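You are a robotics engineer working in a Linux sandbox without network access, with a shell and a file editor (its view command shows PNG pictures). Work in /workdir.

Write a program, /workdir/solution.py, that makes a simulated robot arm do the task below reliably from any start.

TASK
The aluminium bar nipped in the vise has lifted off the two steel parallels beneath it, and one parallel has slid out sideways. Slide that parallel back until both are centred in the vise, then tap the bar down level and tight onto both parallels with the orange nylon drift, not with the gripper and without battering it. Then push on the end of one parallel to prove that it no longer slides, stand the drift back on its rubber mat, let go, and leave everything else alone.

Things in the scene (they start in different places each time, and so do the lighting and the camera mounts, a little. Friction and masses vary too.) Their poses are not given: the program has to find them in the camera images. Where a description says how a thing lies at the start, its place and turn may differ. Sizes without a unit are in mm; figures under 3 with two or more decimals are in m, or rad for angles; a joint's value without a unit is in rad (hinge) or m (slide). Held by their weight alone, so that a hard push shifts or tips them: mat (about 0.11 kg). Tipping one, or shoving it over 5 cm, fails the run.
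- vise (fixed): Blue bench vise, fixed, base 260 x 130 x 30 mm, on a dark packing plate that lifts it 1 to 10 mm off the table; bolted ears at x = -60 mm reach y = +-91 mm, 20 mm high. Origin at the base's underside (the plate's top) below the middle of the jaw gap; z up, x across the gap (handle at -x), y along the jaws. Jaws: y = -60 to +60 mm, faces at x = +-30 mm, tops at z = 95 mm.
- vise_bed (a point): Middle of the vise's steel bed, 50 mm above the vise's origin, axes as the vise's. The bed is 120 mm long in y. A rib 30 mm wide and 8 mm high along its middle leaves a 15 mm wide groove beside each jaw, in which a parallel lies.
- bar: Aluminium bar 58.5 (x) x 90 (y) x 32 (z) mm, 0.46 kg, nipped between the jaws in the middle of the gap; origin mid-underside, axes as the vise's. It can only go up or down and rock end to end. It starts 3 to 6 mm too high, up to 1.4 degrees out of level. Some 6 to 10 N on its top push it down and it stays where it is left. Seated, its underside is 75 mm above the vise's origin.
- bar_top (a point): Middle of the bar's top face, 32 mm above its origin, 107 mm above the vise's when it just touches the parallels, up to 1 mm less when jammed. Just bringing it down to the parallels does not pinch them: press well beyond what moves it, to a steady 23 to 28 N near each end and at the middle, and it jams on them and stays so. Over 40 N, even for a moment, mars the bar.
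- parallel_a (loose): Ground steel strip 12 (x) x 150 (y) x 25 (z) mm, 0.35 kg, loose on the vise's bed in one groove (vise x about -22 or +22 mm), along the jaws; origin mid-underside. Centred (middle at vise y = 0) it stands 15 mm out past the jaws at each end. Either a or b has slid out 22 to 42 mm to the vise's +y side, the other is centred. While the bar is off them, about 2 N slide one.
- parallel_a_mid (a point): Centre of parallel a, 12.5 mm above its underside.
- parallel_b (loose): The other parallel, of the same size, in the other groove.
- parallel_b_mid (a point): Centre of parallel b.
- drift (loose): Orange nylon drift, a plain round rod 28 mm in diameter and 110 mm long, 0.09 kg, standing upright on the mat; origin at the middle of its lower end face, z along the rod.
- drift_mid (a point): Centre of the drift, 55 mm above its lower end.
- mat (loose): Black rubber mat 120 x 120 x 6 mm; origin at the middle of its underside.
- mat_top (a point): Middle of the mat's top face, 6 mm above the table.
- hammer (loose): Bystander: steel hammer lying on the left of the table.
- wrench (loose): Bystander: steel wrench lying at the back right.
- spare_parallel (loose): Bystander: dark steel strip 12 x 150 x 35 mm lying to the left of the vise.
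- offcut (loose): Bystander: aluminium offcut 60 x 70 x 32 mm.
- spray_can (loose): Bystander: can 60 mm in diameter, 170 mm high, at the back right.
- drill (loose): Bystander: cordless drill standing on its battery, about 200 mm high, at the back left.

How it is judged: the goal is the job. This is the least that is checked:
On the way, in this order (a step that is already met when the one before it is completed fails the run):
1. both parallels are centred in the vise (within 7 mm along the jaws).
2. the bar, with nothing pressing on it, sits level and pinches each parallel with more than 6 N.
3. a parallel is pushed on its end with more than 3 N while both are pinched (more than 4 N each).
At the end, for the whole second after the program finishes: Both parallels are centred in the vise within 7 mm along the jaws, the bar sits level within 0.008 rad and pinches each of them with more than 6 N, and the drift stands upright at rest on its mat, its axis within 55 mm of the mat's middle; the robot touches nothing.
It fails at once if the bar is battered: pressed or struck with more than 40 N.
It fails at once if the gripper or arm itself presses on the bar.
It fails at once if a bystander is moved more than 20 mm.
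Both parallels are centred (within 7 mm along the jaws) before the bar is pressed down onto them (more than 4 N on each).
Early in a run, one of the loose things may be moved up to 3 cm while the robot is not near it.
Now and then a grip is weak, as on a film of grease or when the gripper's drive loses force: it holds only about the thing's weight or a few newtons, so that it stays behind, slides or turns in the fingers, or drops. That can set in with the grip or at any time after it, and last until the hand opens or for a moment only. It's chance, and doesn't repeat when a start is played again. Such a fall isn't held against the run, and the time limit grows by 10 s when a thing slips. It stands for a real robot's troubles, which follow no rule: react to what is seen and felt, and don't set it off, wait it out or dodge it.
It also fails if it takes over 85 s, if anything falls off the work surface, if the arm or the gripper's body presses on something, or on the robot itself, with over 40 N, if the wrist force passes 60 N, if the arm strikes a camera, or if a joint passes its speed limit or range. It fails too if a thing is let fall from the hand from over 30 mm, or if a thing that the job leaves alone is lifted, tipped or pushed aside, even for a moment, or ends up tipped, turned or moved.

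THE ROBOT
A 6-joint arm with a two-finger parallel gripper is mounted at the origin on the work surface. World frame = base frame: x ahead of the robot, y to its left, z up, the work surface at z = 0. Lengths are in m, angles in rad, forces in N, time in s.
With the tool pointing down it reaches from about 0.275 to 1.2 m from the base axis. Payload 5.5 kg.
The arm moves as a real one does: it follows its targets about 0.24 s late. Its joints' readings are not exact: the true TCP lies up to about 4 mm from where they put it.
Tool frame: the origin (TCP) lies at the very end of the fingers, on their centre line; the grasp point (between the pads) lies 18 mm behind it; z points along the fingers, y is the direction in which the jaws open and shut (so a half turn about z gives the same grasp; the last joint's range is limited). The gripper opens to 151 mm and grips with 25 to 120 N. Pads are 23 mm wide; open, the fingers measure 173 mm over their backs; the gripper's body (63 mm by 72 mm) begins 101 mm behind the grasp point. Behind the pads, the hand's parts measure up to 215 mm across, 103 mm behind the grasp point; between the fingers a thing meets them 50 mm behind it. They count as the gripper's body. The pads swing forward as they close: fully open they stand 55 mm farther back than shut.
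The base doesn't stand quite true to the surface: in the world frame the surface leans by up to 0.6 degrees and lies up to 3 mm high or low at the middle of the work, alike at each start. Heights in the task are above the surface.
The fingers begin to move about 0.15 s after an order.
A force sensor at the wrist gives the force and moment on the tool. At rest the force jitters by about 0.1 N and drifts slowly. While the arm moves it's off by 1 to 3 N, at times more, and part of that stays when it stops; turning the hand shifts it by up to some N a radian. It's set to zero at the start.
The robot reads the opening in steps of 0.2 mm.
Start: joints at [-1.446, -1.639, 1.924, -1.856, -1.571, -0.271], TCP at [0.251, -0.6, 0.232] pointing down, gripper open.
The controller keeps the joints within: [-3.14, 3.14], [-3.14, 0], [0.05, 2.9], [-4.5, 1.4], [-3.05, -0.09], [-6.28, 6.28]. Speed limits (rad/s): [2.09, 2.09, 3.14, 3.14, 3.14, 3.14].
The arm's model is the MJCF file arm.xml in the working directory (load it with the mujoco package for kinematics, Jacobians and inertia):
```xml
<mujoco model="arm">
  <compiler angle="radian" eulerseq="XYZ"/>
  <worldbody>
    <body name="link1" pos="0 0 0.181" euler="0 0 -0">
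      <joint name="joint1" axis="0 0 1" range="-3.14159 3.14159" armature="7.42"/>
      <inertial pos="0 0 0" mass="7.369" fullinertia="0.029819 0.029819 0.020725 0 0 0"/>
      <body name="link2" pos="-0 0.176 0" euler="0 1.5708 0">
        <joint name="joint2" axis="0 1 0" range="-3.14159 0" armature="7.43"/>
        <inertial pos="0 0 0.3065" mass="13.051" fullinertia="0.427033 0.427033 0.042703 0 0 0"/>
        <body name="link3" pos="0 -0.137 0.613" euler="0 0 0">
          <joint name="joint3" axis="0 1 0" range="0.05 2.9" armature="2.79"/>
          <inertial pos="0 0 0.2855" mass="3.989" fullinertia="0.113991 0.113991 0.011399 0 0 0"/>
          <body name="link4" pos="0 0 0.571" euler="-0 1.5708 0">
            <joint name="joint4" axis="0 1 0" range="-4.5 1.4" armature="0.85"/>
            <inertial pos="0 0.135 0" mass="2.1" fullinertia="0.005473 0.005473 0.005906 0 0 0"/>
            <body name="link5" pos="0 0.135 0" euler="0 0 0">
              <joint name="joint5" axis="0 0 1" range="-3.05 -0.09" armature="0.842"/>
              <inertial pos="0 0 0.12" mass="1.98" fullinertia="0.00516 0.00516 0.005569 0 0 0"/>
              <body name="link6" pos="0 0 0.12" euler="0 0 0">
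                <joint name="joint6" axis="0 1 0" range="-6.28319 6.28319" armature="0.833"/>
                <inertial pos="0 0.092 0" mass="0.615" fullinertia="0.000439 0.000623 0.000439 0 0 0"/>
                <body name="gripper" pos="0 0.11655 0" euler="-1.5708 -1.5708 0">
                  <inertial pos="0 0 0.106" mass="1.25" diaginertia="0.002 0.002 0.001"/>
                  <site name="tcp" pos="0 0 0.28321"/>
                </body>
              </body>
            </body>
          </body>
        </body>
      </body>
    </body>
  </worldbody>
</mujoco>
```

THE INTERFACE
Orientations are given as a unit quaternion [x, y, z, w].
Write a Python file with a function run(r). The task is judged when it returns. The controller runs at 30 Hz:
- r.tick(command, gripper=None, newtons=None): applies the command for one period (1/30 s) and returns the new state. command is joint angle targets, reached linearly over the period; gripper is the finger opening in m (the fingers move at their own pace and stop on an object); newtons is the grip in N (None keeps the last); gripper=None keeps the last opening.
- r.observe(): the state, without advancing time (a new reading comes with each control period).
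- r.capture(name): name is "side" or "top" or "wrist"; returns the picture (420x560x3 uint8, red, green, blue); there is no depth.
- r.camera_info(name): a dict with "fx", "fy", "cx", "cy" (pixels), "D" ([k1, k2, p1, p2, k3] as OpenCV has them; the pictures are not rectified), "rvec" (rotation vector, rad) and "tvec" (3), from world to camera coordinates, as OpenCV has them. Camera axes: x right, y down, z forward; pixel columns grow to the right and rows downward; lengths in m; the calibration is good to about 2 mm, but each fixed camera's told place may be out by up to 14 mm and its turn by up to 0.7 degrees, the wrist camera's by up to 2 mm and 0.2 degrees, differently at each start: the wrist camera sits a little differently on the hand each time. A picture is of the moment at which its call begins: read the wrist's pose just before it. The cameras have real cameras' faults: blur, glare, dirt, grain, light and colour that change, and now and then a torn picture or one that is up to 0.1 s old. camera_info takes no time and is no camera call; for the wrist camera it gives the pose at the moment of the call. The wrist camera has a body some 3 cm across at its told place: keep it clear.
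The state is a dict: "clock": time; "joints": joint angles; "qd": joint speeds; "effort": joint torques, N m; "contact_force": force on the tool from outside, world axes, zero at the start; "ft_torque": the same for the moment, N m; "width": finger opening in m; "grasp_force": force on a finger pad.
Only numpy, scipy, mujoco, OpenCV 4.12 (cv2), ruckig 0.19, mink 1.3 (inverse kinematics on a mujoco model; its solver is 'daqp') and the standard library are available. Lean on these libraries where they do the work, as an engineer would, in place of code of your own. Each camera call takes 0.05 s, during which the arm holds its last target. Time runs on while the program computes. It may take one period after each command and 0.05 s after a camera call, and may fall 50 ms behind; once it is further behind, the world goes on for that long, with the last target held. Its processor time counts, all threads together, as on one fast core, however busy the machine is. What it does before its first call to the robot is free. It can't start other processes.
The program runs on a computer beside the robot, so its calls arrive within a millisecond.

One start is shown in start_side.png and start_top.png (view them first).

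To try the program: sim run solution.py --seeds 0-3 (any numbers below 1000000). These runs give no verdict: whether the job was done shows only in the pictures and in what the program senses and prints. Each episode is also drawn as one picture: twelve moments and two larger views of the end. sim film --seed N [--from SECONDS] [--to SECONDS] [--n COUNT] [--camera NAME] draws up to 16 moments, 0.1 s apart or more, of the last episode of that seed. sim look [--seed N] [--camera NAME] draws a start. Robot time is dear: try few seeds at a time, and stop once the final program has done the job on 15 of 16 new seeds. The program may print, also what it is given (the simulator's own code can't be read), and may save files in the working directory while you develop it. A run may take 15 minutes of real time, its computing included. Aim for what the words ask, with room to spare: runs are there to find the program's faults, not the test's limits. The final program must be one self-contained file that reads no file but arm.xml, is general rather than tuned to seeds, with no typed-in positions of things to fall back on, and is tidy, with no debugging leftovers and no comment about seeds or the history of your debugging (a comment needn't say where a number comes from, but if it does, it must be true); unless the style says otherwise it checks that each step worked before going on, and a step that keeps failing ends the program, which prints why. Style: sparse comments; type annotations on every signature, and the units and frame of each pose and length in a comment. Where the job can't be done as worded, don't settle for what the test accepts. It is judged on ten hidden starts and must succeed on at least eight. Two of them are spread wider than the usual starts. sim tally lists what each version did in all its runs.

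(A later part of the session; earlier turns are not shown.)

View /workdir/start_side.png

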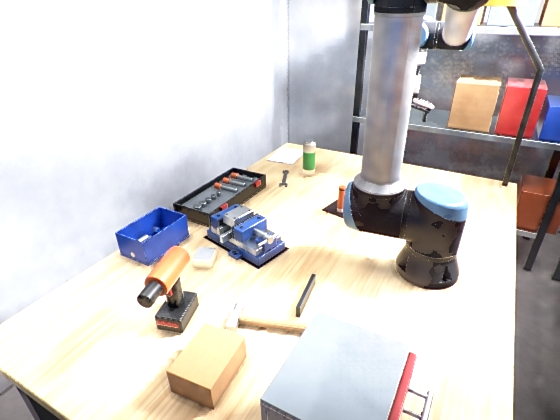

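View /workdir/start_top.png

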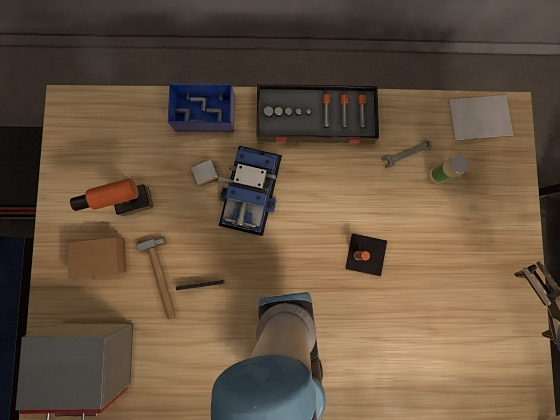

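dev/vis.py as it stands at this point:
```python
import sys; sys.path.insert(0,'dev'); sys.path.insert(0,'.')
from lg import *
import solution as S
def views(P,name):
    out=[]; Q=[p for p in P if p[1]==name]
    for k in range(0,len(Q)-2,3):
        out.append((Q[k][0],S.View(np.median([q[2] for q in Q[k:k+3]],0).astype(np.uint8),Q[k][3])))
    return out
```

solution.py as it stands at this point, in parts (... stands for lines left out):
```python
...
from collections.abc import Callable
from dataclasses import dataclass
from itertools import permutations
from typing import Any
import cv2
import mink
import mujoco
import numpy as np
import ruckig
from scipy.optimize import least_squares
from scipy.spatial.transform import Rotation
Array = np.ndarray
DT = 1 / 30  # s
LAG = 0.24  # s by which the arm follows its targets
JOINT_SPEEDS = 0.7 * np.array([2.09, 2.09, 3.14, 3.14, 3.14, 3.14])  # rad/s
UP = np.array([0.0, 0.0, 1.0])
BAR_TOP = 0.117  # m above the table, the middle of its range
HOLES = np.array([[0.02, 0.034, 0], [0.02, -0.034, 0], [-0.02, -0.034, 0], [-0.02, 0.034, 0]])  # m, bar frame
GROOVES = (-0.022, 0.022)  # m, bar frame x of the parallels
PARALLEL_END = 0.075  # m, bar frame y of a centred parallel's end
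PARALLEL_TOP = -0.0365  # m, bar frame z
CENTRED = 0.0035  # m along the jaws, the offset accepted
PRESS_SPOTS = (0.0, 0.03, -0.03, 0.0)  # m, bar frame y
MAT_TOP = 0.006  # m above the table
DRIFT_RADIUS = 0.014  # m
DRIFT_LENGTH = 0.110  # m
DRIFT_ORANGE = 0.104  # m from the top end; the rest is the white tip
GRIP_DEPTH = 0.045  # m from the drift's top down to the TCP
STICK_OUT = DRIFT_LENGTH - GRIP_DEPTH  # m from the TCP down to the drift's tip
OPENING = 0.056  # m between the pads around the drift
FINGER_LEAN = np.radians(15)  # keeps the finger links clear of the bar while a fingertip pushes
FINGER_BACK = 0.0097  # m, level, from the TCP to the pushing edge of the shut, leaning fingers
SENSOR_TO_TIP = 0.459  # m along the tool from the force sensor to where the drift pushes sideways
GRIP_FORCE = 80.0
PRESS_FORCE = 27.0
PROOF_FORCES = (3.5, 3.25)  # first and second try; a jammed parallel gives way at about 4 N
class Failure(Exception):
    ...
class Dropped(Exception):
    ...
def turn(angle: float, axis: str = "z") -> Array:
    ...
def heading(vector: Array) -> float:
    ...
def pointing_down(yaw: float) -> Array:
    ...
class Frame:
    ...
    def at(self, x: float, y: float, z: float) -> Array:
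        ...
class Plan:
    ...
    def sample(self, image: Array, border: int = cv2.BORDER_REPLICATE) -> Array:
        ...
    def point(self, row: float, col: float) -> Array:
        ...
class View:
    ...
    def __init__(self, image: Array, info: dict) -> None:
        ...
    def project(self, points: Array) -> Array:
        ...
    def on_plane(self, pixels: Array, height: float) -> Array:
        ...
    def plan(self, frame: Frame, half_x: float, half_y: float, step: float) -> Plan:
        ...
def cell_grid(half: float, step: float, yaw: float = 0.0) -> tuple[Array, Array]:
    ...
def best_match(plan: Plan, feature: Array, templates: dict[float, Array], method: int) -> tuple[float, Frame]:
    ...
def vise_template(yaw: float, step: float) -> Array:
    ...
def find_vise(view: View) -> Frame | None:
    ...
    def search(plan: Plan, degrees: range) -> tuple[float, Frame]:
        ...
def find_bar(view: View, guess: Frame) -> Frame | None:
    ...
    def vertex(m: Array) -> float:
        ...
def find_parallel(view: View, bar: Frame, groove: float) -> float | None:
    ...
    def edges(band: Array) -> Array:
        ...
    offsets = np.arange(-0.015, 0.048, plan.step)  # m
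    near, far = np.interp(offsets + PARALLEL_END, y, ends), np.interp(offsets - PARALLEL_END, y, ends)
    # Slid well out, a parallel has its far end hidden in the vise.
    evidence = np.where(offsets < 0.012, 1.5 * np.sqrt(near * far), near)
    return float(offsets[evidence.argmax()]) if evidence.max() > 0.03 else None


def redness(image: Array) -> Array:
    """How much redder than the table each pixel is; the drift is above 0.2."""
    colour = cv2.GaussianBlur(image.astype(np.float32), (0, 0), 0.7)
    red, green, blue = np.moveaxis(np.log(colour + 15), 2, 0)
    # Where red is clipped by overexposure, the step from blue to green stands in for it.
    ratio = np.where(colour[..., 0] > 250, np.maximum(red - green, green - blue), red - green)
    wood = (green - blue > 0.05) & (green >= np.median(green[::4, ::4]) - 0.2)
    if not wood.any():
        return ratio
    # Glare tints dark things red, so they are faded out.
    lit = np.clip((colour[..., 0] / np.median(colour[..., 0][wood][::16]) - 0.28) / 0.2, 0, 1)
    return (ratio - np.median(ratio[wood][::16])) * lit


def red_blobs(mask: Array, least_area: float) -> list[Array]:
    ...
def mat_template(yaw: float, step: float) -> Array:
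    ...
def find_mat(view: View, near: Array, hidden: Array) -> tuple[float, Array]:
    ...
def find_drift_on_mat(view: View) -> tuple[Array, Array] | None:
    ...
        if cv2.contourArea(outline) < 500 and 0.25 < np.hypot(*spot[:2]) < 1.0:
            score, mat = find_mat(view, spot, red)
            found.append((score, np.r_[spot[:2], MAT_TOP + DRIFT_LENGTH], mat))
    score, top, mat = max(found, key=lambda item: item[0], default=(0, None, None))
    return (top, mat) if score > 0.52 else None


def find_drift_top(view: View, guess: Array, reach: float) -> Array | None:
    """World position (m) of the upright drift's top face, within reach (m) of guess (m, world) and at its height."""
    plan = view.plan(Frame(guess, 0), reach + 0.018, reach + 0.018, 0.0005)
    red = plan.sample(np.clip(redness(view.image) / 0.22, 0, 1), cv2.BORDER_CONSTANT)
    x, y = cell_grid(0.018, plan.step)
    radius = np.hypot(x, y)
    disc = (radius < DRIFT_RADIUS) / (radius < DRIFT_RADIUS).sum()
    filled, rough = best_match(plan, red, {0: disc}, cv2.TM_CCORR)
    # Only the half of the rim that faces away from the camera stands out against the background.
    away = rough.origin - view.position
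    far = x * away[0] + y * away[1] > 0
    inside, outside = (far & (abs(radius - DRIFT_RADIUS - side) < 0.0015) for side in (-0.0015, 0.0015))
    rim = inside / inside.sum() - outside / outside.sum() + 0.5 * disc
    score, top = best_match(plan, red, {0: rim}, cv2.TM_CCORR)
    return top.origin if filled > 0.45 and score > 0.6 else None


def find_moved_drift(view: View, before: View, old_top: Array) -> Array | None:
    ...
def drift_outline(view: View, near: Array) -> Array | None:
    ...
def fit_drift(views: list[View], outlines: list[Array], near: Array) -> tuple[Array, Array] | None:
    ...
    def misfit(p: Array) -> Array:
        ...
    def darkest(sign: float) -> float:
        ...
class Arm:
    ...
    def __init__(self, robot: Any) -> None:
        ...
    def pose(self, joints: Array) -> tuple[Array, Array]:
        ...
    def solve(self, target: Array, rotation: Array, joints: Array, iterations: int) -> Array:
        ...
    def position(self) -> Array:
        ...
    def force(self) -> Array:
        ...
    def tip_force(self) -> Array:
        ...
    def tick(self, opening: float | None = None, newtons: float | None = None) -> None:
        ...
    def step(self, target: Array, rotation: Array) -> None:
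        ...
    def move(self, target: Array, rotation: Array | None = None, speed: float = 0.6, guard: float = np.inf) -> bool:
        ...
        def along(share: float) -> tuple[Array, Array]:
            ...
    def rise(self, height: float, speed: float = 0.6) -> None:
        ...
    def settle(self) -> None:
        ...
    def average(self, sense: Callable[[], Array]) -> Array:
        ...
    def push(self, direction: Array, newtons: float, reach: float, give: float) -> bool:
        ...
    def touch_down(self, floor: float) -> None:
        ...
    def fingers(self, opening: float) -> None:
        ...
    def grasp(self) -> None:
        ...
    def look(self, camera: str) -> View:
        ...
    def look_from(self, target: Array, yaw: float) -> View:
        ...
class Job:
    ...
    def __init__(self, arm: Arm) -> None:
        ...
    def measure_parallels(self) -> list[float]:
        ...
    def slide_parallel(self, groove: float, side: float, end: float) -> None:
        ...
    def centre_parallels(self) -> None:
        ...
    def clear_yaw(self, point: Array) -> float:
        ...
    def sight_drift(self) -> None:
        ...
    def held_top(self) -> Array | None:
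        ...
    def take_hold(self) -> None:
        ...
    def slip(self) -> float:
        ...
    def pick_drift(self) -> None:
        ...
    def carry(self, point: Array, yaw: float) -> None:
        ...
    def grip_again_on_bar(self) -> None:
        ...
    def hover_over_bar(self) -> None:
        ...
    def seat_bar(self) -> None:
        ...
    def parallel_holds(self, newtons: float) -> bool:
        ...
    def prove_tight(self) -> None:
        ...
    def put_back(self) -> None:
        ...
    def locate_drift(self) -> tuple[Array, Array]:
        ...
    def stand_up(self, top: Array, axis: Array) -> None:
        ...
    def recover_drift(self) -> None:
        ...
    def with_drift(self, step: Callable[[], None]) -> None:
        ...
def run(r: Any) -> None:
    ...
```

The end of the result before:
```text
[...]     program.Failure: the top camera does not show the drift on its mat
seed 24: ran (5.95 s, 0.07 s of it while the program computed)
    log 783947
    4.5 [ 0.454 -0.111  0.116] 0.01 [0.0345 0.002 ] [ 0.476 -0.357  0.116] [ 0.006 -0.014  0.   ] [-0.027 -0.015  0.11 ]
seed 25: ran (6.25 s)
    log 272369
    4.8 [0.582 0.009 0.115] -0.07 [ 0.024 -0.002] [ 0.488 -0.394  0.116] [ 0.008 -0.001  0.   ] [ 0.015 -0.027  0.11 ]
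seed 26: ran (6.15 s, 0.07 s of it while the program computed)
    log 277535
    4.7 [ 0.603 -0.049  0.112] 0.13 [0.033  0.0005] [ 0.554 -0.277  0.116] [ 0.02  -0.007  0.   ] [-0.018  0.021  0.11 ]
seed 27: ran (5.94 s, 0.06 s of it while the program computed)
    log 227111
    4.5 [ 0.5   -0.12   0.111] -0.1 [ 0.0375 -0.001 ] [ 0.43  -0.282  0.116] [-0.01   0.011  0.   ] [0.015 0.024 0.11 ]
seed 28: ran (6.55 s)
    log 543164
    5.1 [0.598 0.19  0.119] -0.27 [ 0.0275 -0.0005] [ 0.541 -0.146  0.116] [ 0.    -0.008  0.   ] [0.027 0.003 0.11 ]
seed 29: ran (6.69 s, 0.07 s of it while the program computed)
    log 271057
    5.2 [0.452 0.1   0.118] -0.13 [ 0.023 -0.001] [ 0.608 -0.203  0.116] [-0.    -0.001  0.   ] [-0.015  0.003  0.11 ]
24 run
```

```bash
cd /workdir; python - <<'E'
import sys; sys.path.insert(0,'dev')
from vis import *
ims=[]
for n in ('369398','293213'):
    A,P,T=load(n); v=views(P,'top')[0][1]; R=S.redness(v.image); red=R>.2
    for o in S.red_blobs(red,30):
        sp=v.on_plane(o,.075).mean(0); print(n,o.mean(0),cv2.contourArea(o),S.find_mat(v,sp,red)[0])
    ims+=[v.image[...,::-1],np.where(red[...,None],np.uint8([0,255,0]),v.image[...,::-1]),cv2.cvtColor((np.clip(R/.5,0,1)*255).astype(np.uint8),cv2.COLOR_GRAY2BGR)]
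cv2.imwrite('m.png',sheet(ims))
import glob; ims=[]
for f in sorted(glob.glob('logs/*.pkl')):
    n=f[5:11]; A,P,T=load(n); W=views(P,'wrist')
    if not W: continue
    g=S.find_vise(views(P,'top')[0][1]); v=W[0][1]; b=S.find_bar(v,g)
    pl=v.plan(S.Frame(b.at(0,0,S.PARALLEL_TOP),b.yaw),.045,.135,.0006); im=pl.sample(v.image)[::-1,::-1,::-1].astype(np.uint8).copy(); cv2.putText(im,n,(380,15),0,.5,(0,0,255))
    for gx in S.GROOVES:
        o=S.find_parallel(v,b,gx); cv2.circle(im,(int(225-(o+.075)/.0006),int(75-gx/.0006)),2,(0,0,255),-1)
    ims.append(im)
cv2.imwrite('m1.png',sheet(ims,4))
E
```

View /workdir/m.png

View /workdir/m1.png

```text
369398 [ 77.5  410.12] 180.0 0.08239170908927917
369398 [125.88 190.19] 863.0 0.3551059067249298
369398 [367.   101.27] 35.0 0.19226814806461334
369398 [349.14 101.57] 36.5 0.18757832050323486
369398 [331.73 101.82] 39.0 0.13248634338378906
293213 [519.68 273.84] 33.5 0.1365414708852768
293213 [216.   256.16] 101.0 0.156240314245224
293213 [304.17 240.49] 57.5 0.37928611040115356
293213 [271.71 231.58] 36.0 0.39045777916908264
293213 [114.63 191.46] 1051.0 0.44664695858955383
293213 [403.58 189.1 ] 1144.0 0.4267418384552002
293213 [359.12 138.82] 34.5 0.27170586585998535
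293213 [285.5  135.22] 70.0 0.4024011492729187
293213 [366.35  97.  ] 37.5 0.25853368639945984
293213 [348.74  96.7 ] 32.5 0.2151823788881302
293213 [330.92  96.36] 33.5 0.2089328020811081
```

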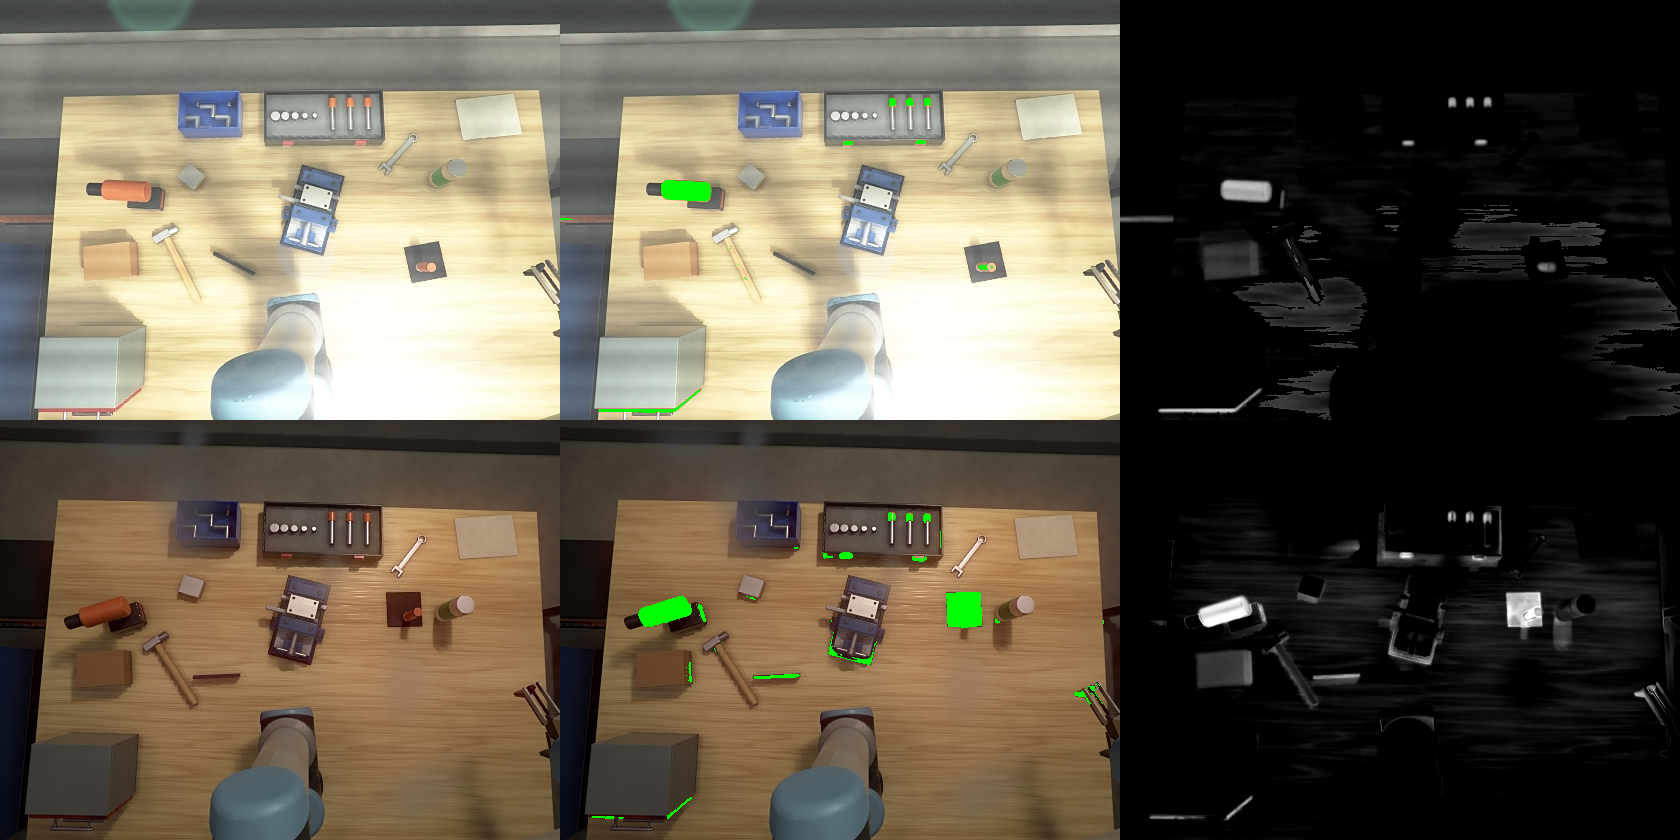

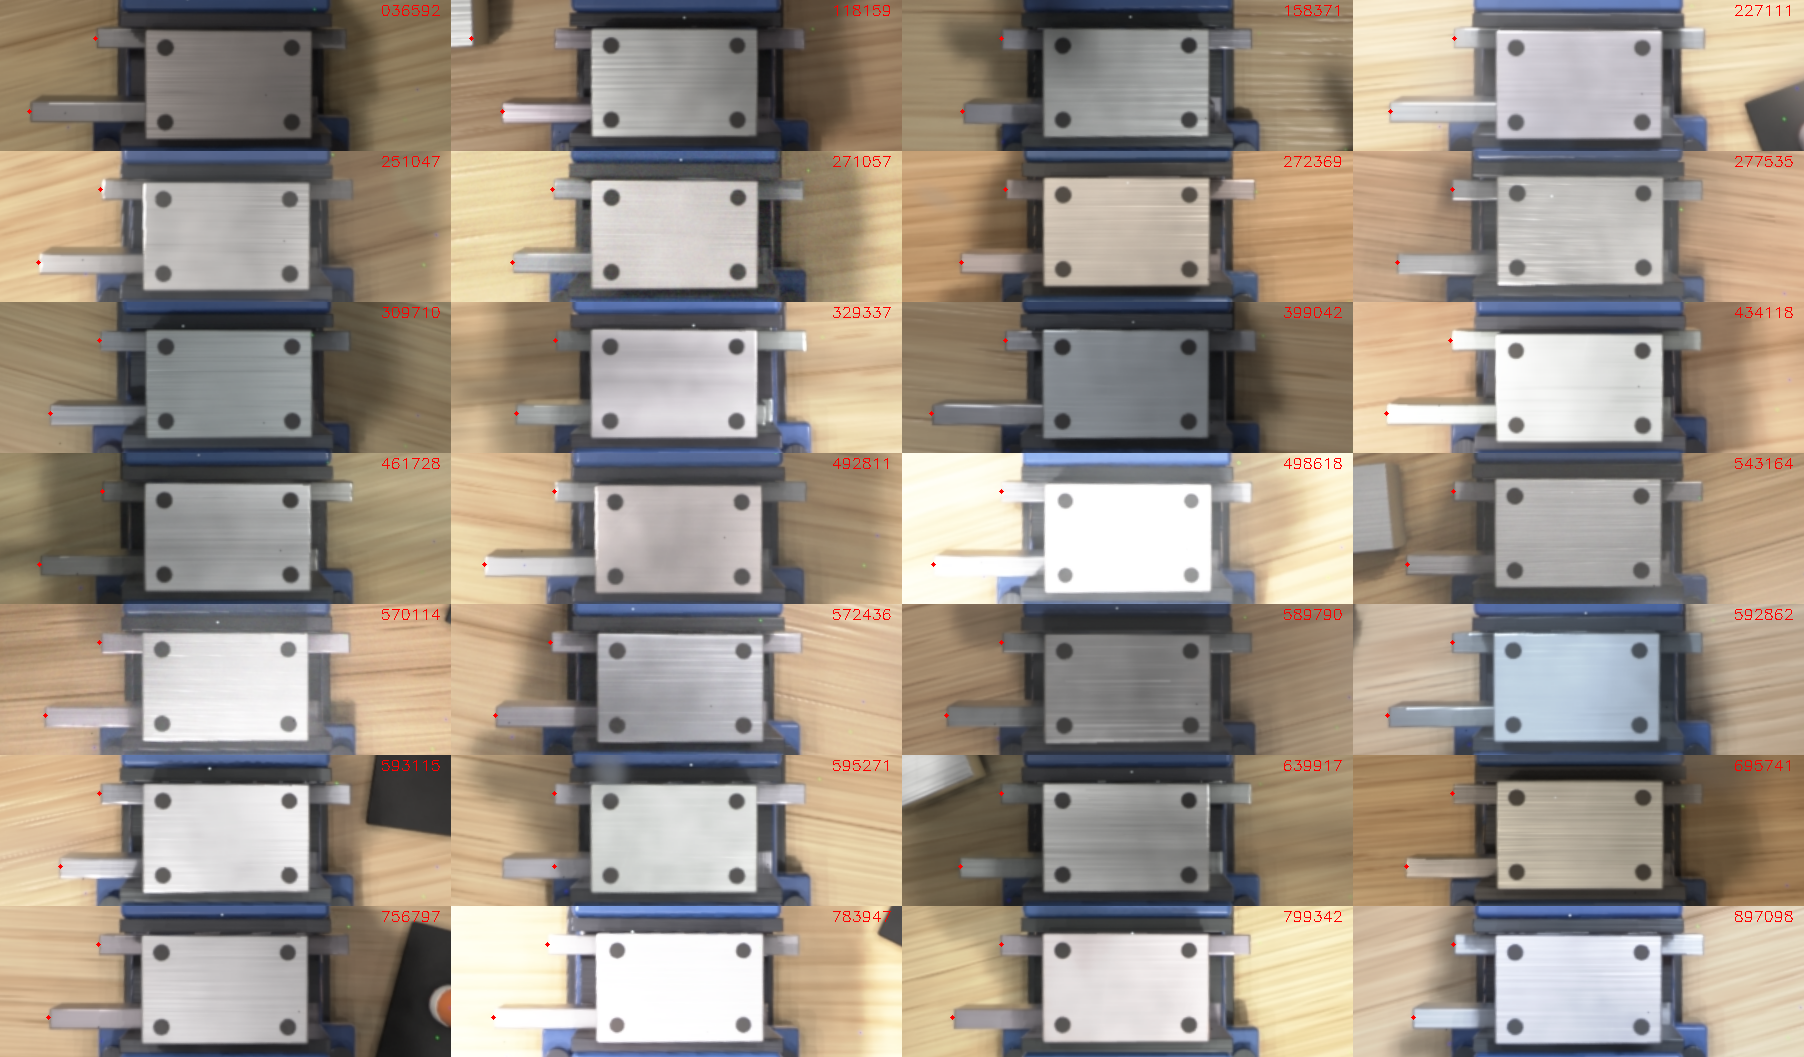

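```bash
cd /workdir; cat > dev/a3.py <<'E'
import sys; sys.path.insert(0,'dev')
from vis import *
import glob
D=[]
for f in sorted(glob.glob('logs/*.pkl')):
    n=f[5:11]; A,P,T=load(n); W=views(P,'wrist')
    if not W: continue
    g=S.find_vise(views(P,'top')[0][1])
    for t,v in W[:2]:
        b=S.find_bar(v,g)
        if b is None or abs(v.position[2]-b.origin[2]-.319)>.012: continue
        for gx in S.GROOVES:
            o=S.find_parallel(v,b,gx)
            if n=='118159' and gx>0: o=-.002
            if n=='595271' and gx<0: o=.028
            D.append((n,t,gx,v,b,o))
def ev(view,bar,groove,wc,gate,pw):
    plan=view.plan(S.Frame(bar.at(groove,0,S.PARALLEL_TOP),bar.yaw),.018,.135,.0005)
    L=np.log(plan.sample(view.image)+20); colour=np.dstack([L[...,1],wc*(L[...,0]-L[...,2])])
    x,y=((np.arange(n)-n//2)*plan.step for n in plan.u.shape)
    bands=[abs(x)<.005,x>.012,x<-.009]
    def edges(band):
        slope=cv2.Sobel(cv2.GaussianBlur(colour[band],(0,0),1.5),cv2.CV_32F,1,0); return np.linalg.norm(np.median(slope,axis=0),axis=1)
    e=[edges(b) for b in bands]
    ends=cv2.GaussianBlur(np.maximum(e[0]-np.minimum(e[1],e[2]),0)[None],(0,0),1.5)[0]
    off=np.arange(-.015,.048,plan.step)
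    near,far=np.interp(off+.075,y,ends),np.interp(off-.075,y,ends)
    m=[np.median(colour[b],axis=0) for b in bands]; c=np.minimum(np.linalg.norm(m[0]-m[1],axis=1),np.linalg.norm(m[0]-m[2],axis=1))
    shaft=np.array([np.percentile(c[(y>.078)&(y<.073+max(o,.012))],30) for o in off])
    single=np.minimum(near,gate*shaft) if gate else near
    return off,np.where(off<.012,pw*np.sqrt(near*far),single)
for wc,gate,pw in [(1,0,1.5),(2,0,1.5),(3,0,1.5),(2,1,1),(2,2,1),(2,3,1),(3,1,1),(3,2,1),(4,2,1),(3,1.5,1)]:
    R=[]
    for n,t,gx,v,b,o in D:
        off,e=ev(v,b,gx,wc,gate,pw); ok=abs(off-o)<.003; R.append((round(float(e[ok].max()/e[abs(off-o)>.006].max()),1),n,gx,round(float(e[ok].max()),2)))
    print(wc,gate,pw,len(R),sorted(R)[:5],min(r[3] for r in R))
E
python dev/a3.py
```

```bash
cd /workdir; python - <<'E'
s=open('solution.py').read()
a=s.index('def redness('); b=s.index('def find_drift_top(')
s=s[:a]+'''def orange(image: Array) -> Array:
    """How like the drift each pixel is, from 0 to 1, judged against the table's colour."""
    colour = cv2.GaussianBlur(image.astype(np.float32), (0, 0), 0.7)
    red, green, blue = np.moveaxis(np.log(colour + 15), 2, 0)
    yellowness = green - blue
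    # Where red is clipped by overexposure, the step from blue to green stands in for it.
    redness = np.where(colour[..., 0] > 250, np.maximum(red - green, yellowness), red - green)
    table = (yellowness > 0.05) & (green > np.median(green[::4, ::4]) - 0.2)
    if not table.any():
        return np.zeros_like(red)

    def usual(feature: Array) -> float:
        return np.median(feature[table][::16])

    # Glare can tint the mat as red as the drift, but leaves it dark and without yellow.
    return (np.clip((redness - usual(redness)) / 0.22, 0, 1)
            * np.clip((colour[..., 0] / usual(colour[..., 0]) - 0.3) / 0.3, 0, 1)
            * np.clip((yellowness / usual(yellowness) - 0.3) / 0.3, 0, 1))


def blobs(mask: Array, least_area: float) -> list[Array]:
    """Pixel outlines of the patches in a mask, with the drift's black ring bridged."""
    mask = cv2.morphologyEx(mask.astype(np.uint8), cv2.MORPH_OPEN, np.ones((3, 3)))
    mask = cv2.morphologyEx(mask, cv2.MORPH_CLOSE, np.ones((7, 7)))
    outlines = cv2.findContours(mask, cv2.RETR_EXTERNAL, cv2.CHAIN_APPROX_NONE)[0]
    return [outline[:, 0] for outline in outlines if cv2.contourArea(outline) > least_area]


def find_mat(view: View, near: Array, half_x: float, half_y: float, step: float) -> Frame | None:
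    """World pose of the mat's top, within +-half_x and +-half_y (m) of near (m, world), at step m a cell."""
    plan = view.plan(Frame(np.r_[near[:2], MAT_TOP], 0), half_x + 0.1, half_y + 0.1, step)
    brightness = np.log(plan.sample(cv2.GaussianBlur(view.image[..., 1], (0, 0), 0.8)) + 25)
    found = []
    for yaw in np.radians(np.arange(0, 90, 7.5)):
        x, y = cell_grid(0.1, step, yaw)  # m, from the mat's middle
        contrasts = []
        for out, along in ((x, y), (-x, y), (y, x), (-y, x)):
            inside, outside = ((abs(along) < 0.058) & (abs(out - 0.06 - side) < 0.006) for side in (-0.006, 0.006))
            template = (outside / outside.sum() - inside / inside.sum()).astype(np.float32)
            contrasts.append(cv2.matchTemplate(brightness, template, cv2.TM_CCORR))
        # Other dark things match two or three of the sides, so the weakest counts most.
        _, score, _, (col, row) = cv2.minMaxLoc(0.6 * np.min(contrasts, axis=0) + 0.4 * np.mean(contrasts, axis=0))
        found.append((score, Frame(plan.point(row + len(x) // 2, col + len(x) // 2), yaw)))
    score, mat = max(found, key=lambda item: item[0])
    return mat if score > 0.3 else None


def find_drift_on_mat(view: View, mat: Frame) -> Array:
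    """Rough world position (m) of the standing drift's top: the brightest patch on the mat, from the top camera."""
    plan = view.plan(mat, 0.048, 0.048, 0.003)
    col, row = cv2.minMaxLoc(plan.sample(cv2.GaussianBlur(view.image[..., 0], (0, 0), 2)))[3]
    spot = view.on_plane(view.project(plan.point(row, col)), 0.07)[0]
    return np.r_[spot[:2], MAT_TOP + DRIFT_LENGTH]


'''+s[b:]
s=s.replace("red = plan.sample(np.clip(redness(view.image) / 0.22, 0, 1), cv2.BORDER_CONSTANT)","colour = plan.sample(orange(view.image), cv2.BORDER_CONSTANT)").replace("best_match(plan, red,","best_match(plan, colour,")
open('solution.py','w').write(s)
E
cat > dev/a4.py <<'E'
import sys,time; sys.path.insert(0,'dev')
from vis import *
import glob
src=open('solution.py').read().replace("    return mat if score > 0.3 else None","    LOG.append(round(score,2))\n    return mat").replace("    return top.origin if filled","    LOG.append((round(filled,2),round(score,2)))\n    return top.origin if filled")
S.LOG=[]; exec(src,S.__dict__); ims=[]
for f in sorted(glob.glob('logs/*.pkl')):
    n=f[5:11]; A,P,T=load(n); W=views(P,'wrist'); top=views(P,'top')[0][1]; S.LOG.clear()
    t=time.process_time(); m=S.find_mat(top,np.array([.55,0,0]),.35,.6,.005); t=time.process_time()-t; d=S.find_drift_on_mat(top,m)
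    im=top.image.copy(); cv2.fillPoly(im,[top.project(np.array([m.at(a,b,0) for a,b in((.07,.07),(.07,-.07),(-.07,-.07),(-.07,.07))])).astype(np.int32)],np.median(im[200:300,300:500].reshape(-1,3),0).tolist())
    t2=S.View.__new__(S.View); t2.__dict__.update(top.__dict__); t2.image=im; S.find_mat(t2,np.array([.55,0,0]),.35,.6,.005)
    W=[v for _,v in W if abs(v.position[2]-.46)<.004]; e=''
    if W:
        v=W[0]; dt=S.find_drift_top(v,d,.07); m2=S.find_mat(v,m.origin,.06,.06,.003); e=((dt-d)[:2]*1e3,(m2.origin-m.origin)[:2]*1e3,(dt-m2.origin)[:2]*1e3)
        ims.append(np.hstack([v.image[:220,170:400,::-1],cv2.cvtColor((S.orange(v.image)[:220,170:400]*255).astype(np.uint8),cv2.COLOR_GRAY2BGR)]))
    print(n,round(t,3),S.LOG,*e)
cv2.imwrite('m.png',sheet(ims,4))
E
python dev/a4.py
```

View /workdir/m.png

```text
1 0 1.5 62 [(0.6, '118159', 0.022, 0.63), (0.8, '118159', 0.022, 0.65), (1.7, '543164', 0.022, 0.52), (1.7, '595271', -0.022, 0.39), (2.4, '461728', -0.022, 0.27)] 0.09
2 0 1.5 62 [(1.0, '118159', 0.022, 1.14), (1.2, '118159', 0.022, 1.15), (2.3, '543164', 0.022, 0.91), (3.3, '595271', -0.022, 0.77), (4.2, '461728', -0.022, 0.49)] 0.18
3 0 1.5 62 [(1.2, '118159', 0.022, 1.67), (1.3, '118159', 0.022, 1.69), (2.5, '543164', 0.022, 1.33), (4.9, '595271', -0.022, 1.15), (5.9, '461728', -0.022, 0.74)] 0.27
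2 1 1 62 [(4.2, '543164', -0.022, 0.62), (4.4, '595271', -0.022, 0.69), (6.3, '461728', -0.022, 0.49), (7.2, '158371', -0.022, 0.66), (7.2, '639917', -0.022, 0.72)] 0.12
2 2 1 62 [(4.8, '543164', -0.022, 0.71), (4.9, '595271', -0.022, 0.77), (6.0, '639917', 0.022, 0.72), (6.3, '461728', -0.022, 0.49), (7.4, '572436', 0.022, 0.75)] 0.18
2 3 1 62 [(4.0, '639917', 0.022, 0.72), (4.8, '543164', -0.022, 0.71), (4.9, '595271', -0.022, 0.77), (5.9, '118159', 0.022, 0.77), (6.0, '543164', 0.022, 0.61)] 0.18
3 1 1 62 [(5.2, '543164', -0.022, 0.84), (6.7, '595271', -0.022, 1.03), (8.9, '461728', -0.022, 0.74), (9.4, '498618', 0.022, 0.44), (9.6, '783947', -0.022, 0.21)] 0.18
3 2 1 62 [(6.5, '543164', -0.022, 1.06), (7.4, '595271', -0.022, 1.15), (8.5, '639917', 0.022, 1.04), (8.9, '461728', -0.022, 0.74), (9.4, '498618', 0.022, 0.44)] 0.27
4 2 1 62 [(7.6, '543164', -0.022, 1.41), (9.9, '595271', -0.022, 1.53), (10.5, '570114', -0.022, 1.2), (10.9, '639917', 0.022, 1.37), (11.0, '498618', 0.022, 0.58)] 0.35
3 1.5 1 62 [(6.5, '543164', -0.022, 1.06), (7.4, '595271', -0.022, 1.15), (8.9, '461728', -0.022, 0.74), (9.4, '498618', 0.022, 0.44), (10.3, '572436', 0.022, 1.04)] 0.26
```

```text
036592 0.031 [0.96, 0.22, (1.0, 1.37), 0.82] [-13.5  10. ] [-9. -6.] [11.59  8.88]
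118159 0.029 [0.74, 0.19]
158371 0.031 [0.84, 0.26, (0.99, 1.37), 0.71] [-1.5 26. ] [ 3. 18.] [28.14 15.75]
227111 0.03 [0.83, 0.27, (0.99, 1.37), 0.61] [-14.   20.5] [-12.   9.] [17.18 24.53]
251047 0.029 [0.88, 0.28, (0.99, 1.36), 0.57] [-20.5  13.5] [-12.  -3.] [12.36 38.01]
271057 0.028 [0.77, 0.24, (1.0, 1.36), 0.76] [-7.5  4.5] [-3.  0.] [-13.97   1.89]
272369 0.029 [0.58, 0.25, (1.0, 1.25), 0.46] [3.5 1.5] [9. 3.] [ 14.56 -27.01]
277535 0.031 [0.84, 0.19, (0.98, 1.32), 0.57] [13.5  6.5] [18. -6.] [-19.11  24.31]
293213 0.029 [0.79, 0.26]
309710 0.029 [0.78, 0.17, (0.99, 1.36), 0.69] [ 3.  -9.5] [ 12. -18.] [-15.9   12.94]
329337 0.029 [0.73, 0.2, (0.99, 1.37), 0.55] [ 7.5 17.5] [6. 9.] [ 24.47 -15.28]
369398 0.031 [0.43, 0.14]
399042 0.029 [0.89, 0.25, (0.99, 1.37), 0.51] [ 1.  16.5] [6. 3.] [27.03 -9.71]
434118 0.031 [0.71, 0.16, (0.99, 1.3), 0.68] [-9.5 -1.5] [-12.  -9.] [  2.05 -23.07]
461728 0.029 [0.76, 0.27, (0.98, 1.3), 0.68] [-18.5   3. ] [-15. -18.] [-2.23 10.14]
492811 0.028 [0.76, 0.2, (0.98, 1.35), 0.47] [-19.5  10.5] [-12.  -6.] [ 4.53 11.2 ]
498618 0.028 [0.77, 0.19, (0.93, 1.03), 0.62] [-5.5  8.5] [-6.  0.] [ 9.27 19.07]
543164 0.029 [0.69, 0.27, (0.98, 1.32), 0.44] [-4.5 -1.5] [ 3. -6.] [27.8   5.23]
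570114 0.029 [0.62, 0.26, (0.93, 1.25), 0.35] [7.5 5.5] [6. 6.] [-18.87 -24.56]
572436 0.029 [0.55, 0.24, (0.99, 1.35), 0.64] [-7.5  4.5] [-3. -9.] [-19.1  15.4]
589790 0.03 [0.72, 0.25, (0.98, 1.26), 0.45] [-1.5 -7. ] [-3. -9.] [-24.87 -34.52]
592862 0.03 [0.77, 0.24, (0.98, 1.26), 0.6] [-4.5 -6. ] [-3.  0.] [ 23.54 -21.96]
593115 0.029 [0.74, 0.18, (1.0, 1.36), 0.7] [-4.   9.5] [ 3. -3.] [29.55 19.84]
595271 0.029 [0.82, 0.19, (1.0, 1.36), 0.72] [-3.5 24.5] [-3. 12.] [-8.73 33.48]
639917 0.029 [0.98, 0.23, (0.99, 1.24), 0.77] [-1.5 -9.5] [  3. -12.] [  6.46 -27.92]
695741 0.029 [0.79, 0.21, (1.0, 1.36), 0.69] [8.5 2. ] [18. -9.] [  8.56 -10.46]
756797 0.029 [0.8, 0.22, (0.99, 1.37), 0.68] [-8. 24.] [-3. 15.] [13.05 17.89]
783947 0.029 [0.63, 0.27, (0.94, 1.07), 0.61] [ 2.5 -8.5] [  9. -18.] [-27.77 -13.72]
799342 0.028 [0.83, 0.31, (0.99, 1.35), 0.74] [6.5 7. ] [12. -3.] [-34.76  -8.61]
897098 0.028 [0.81, 0.22, (1.0, 1.38), 0.75] [-7.   7.5] [ 0. -6.] [21.95 18.55]
```

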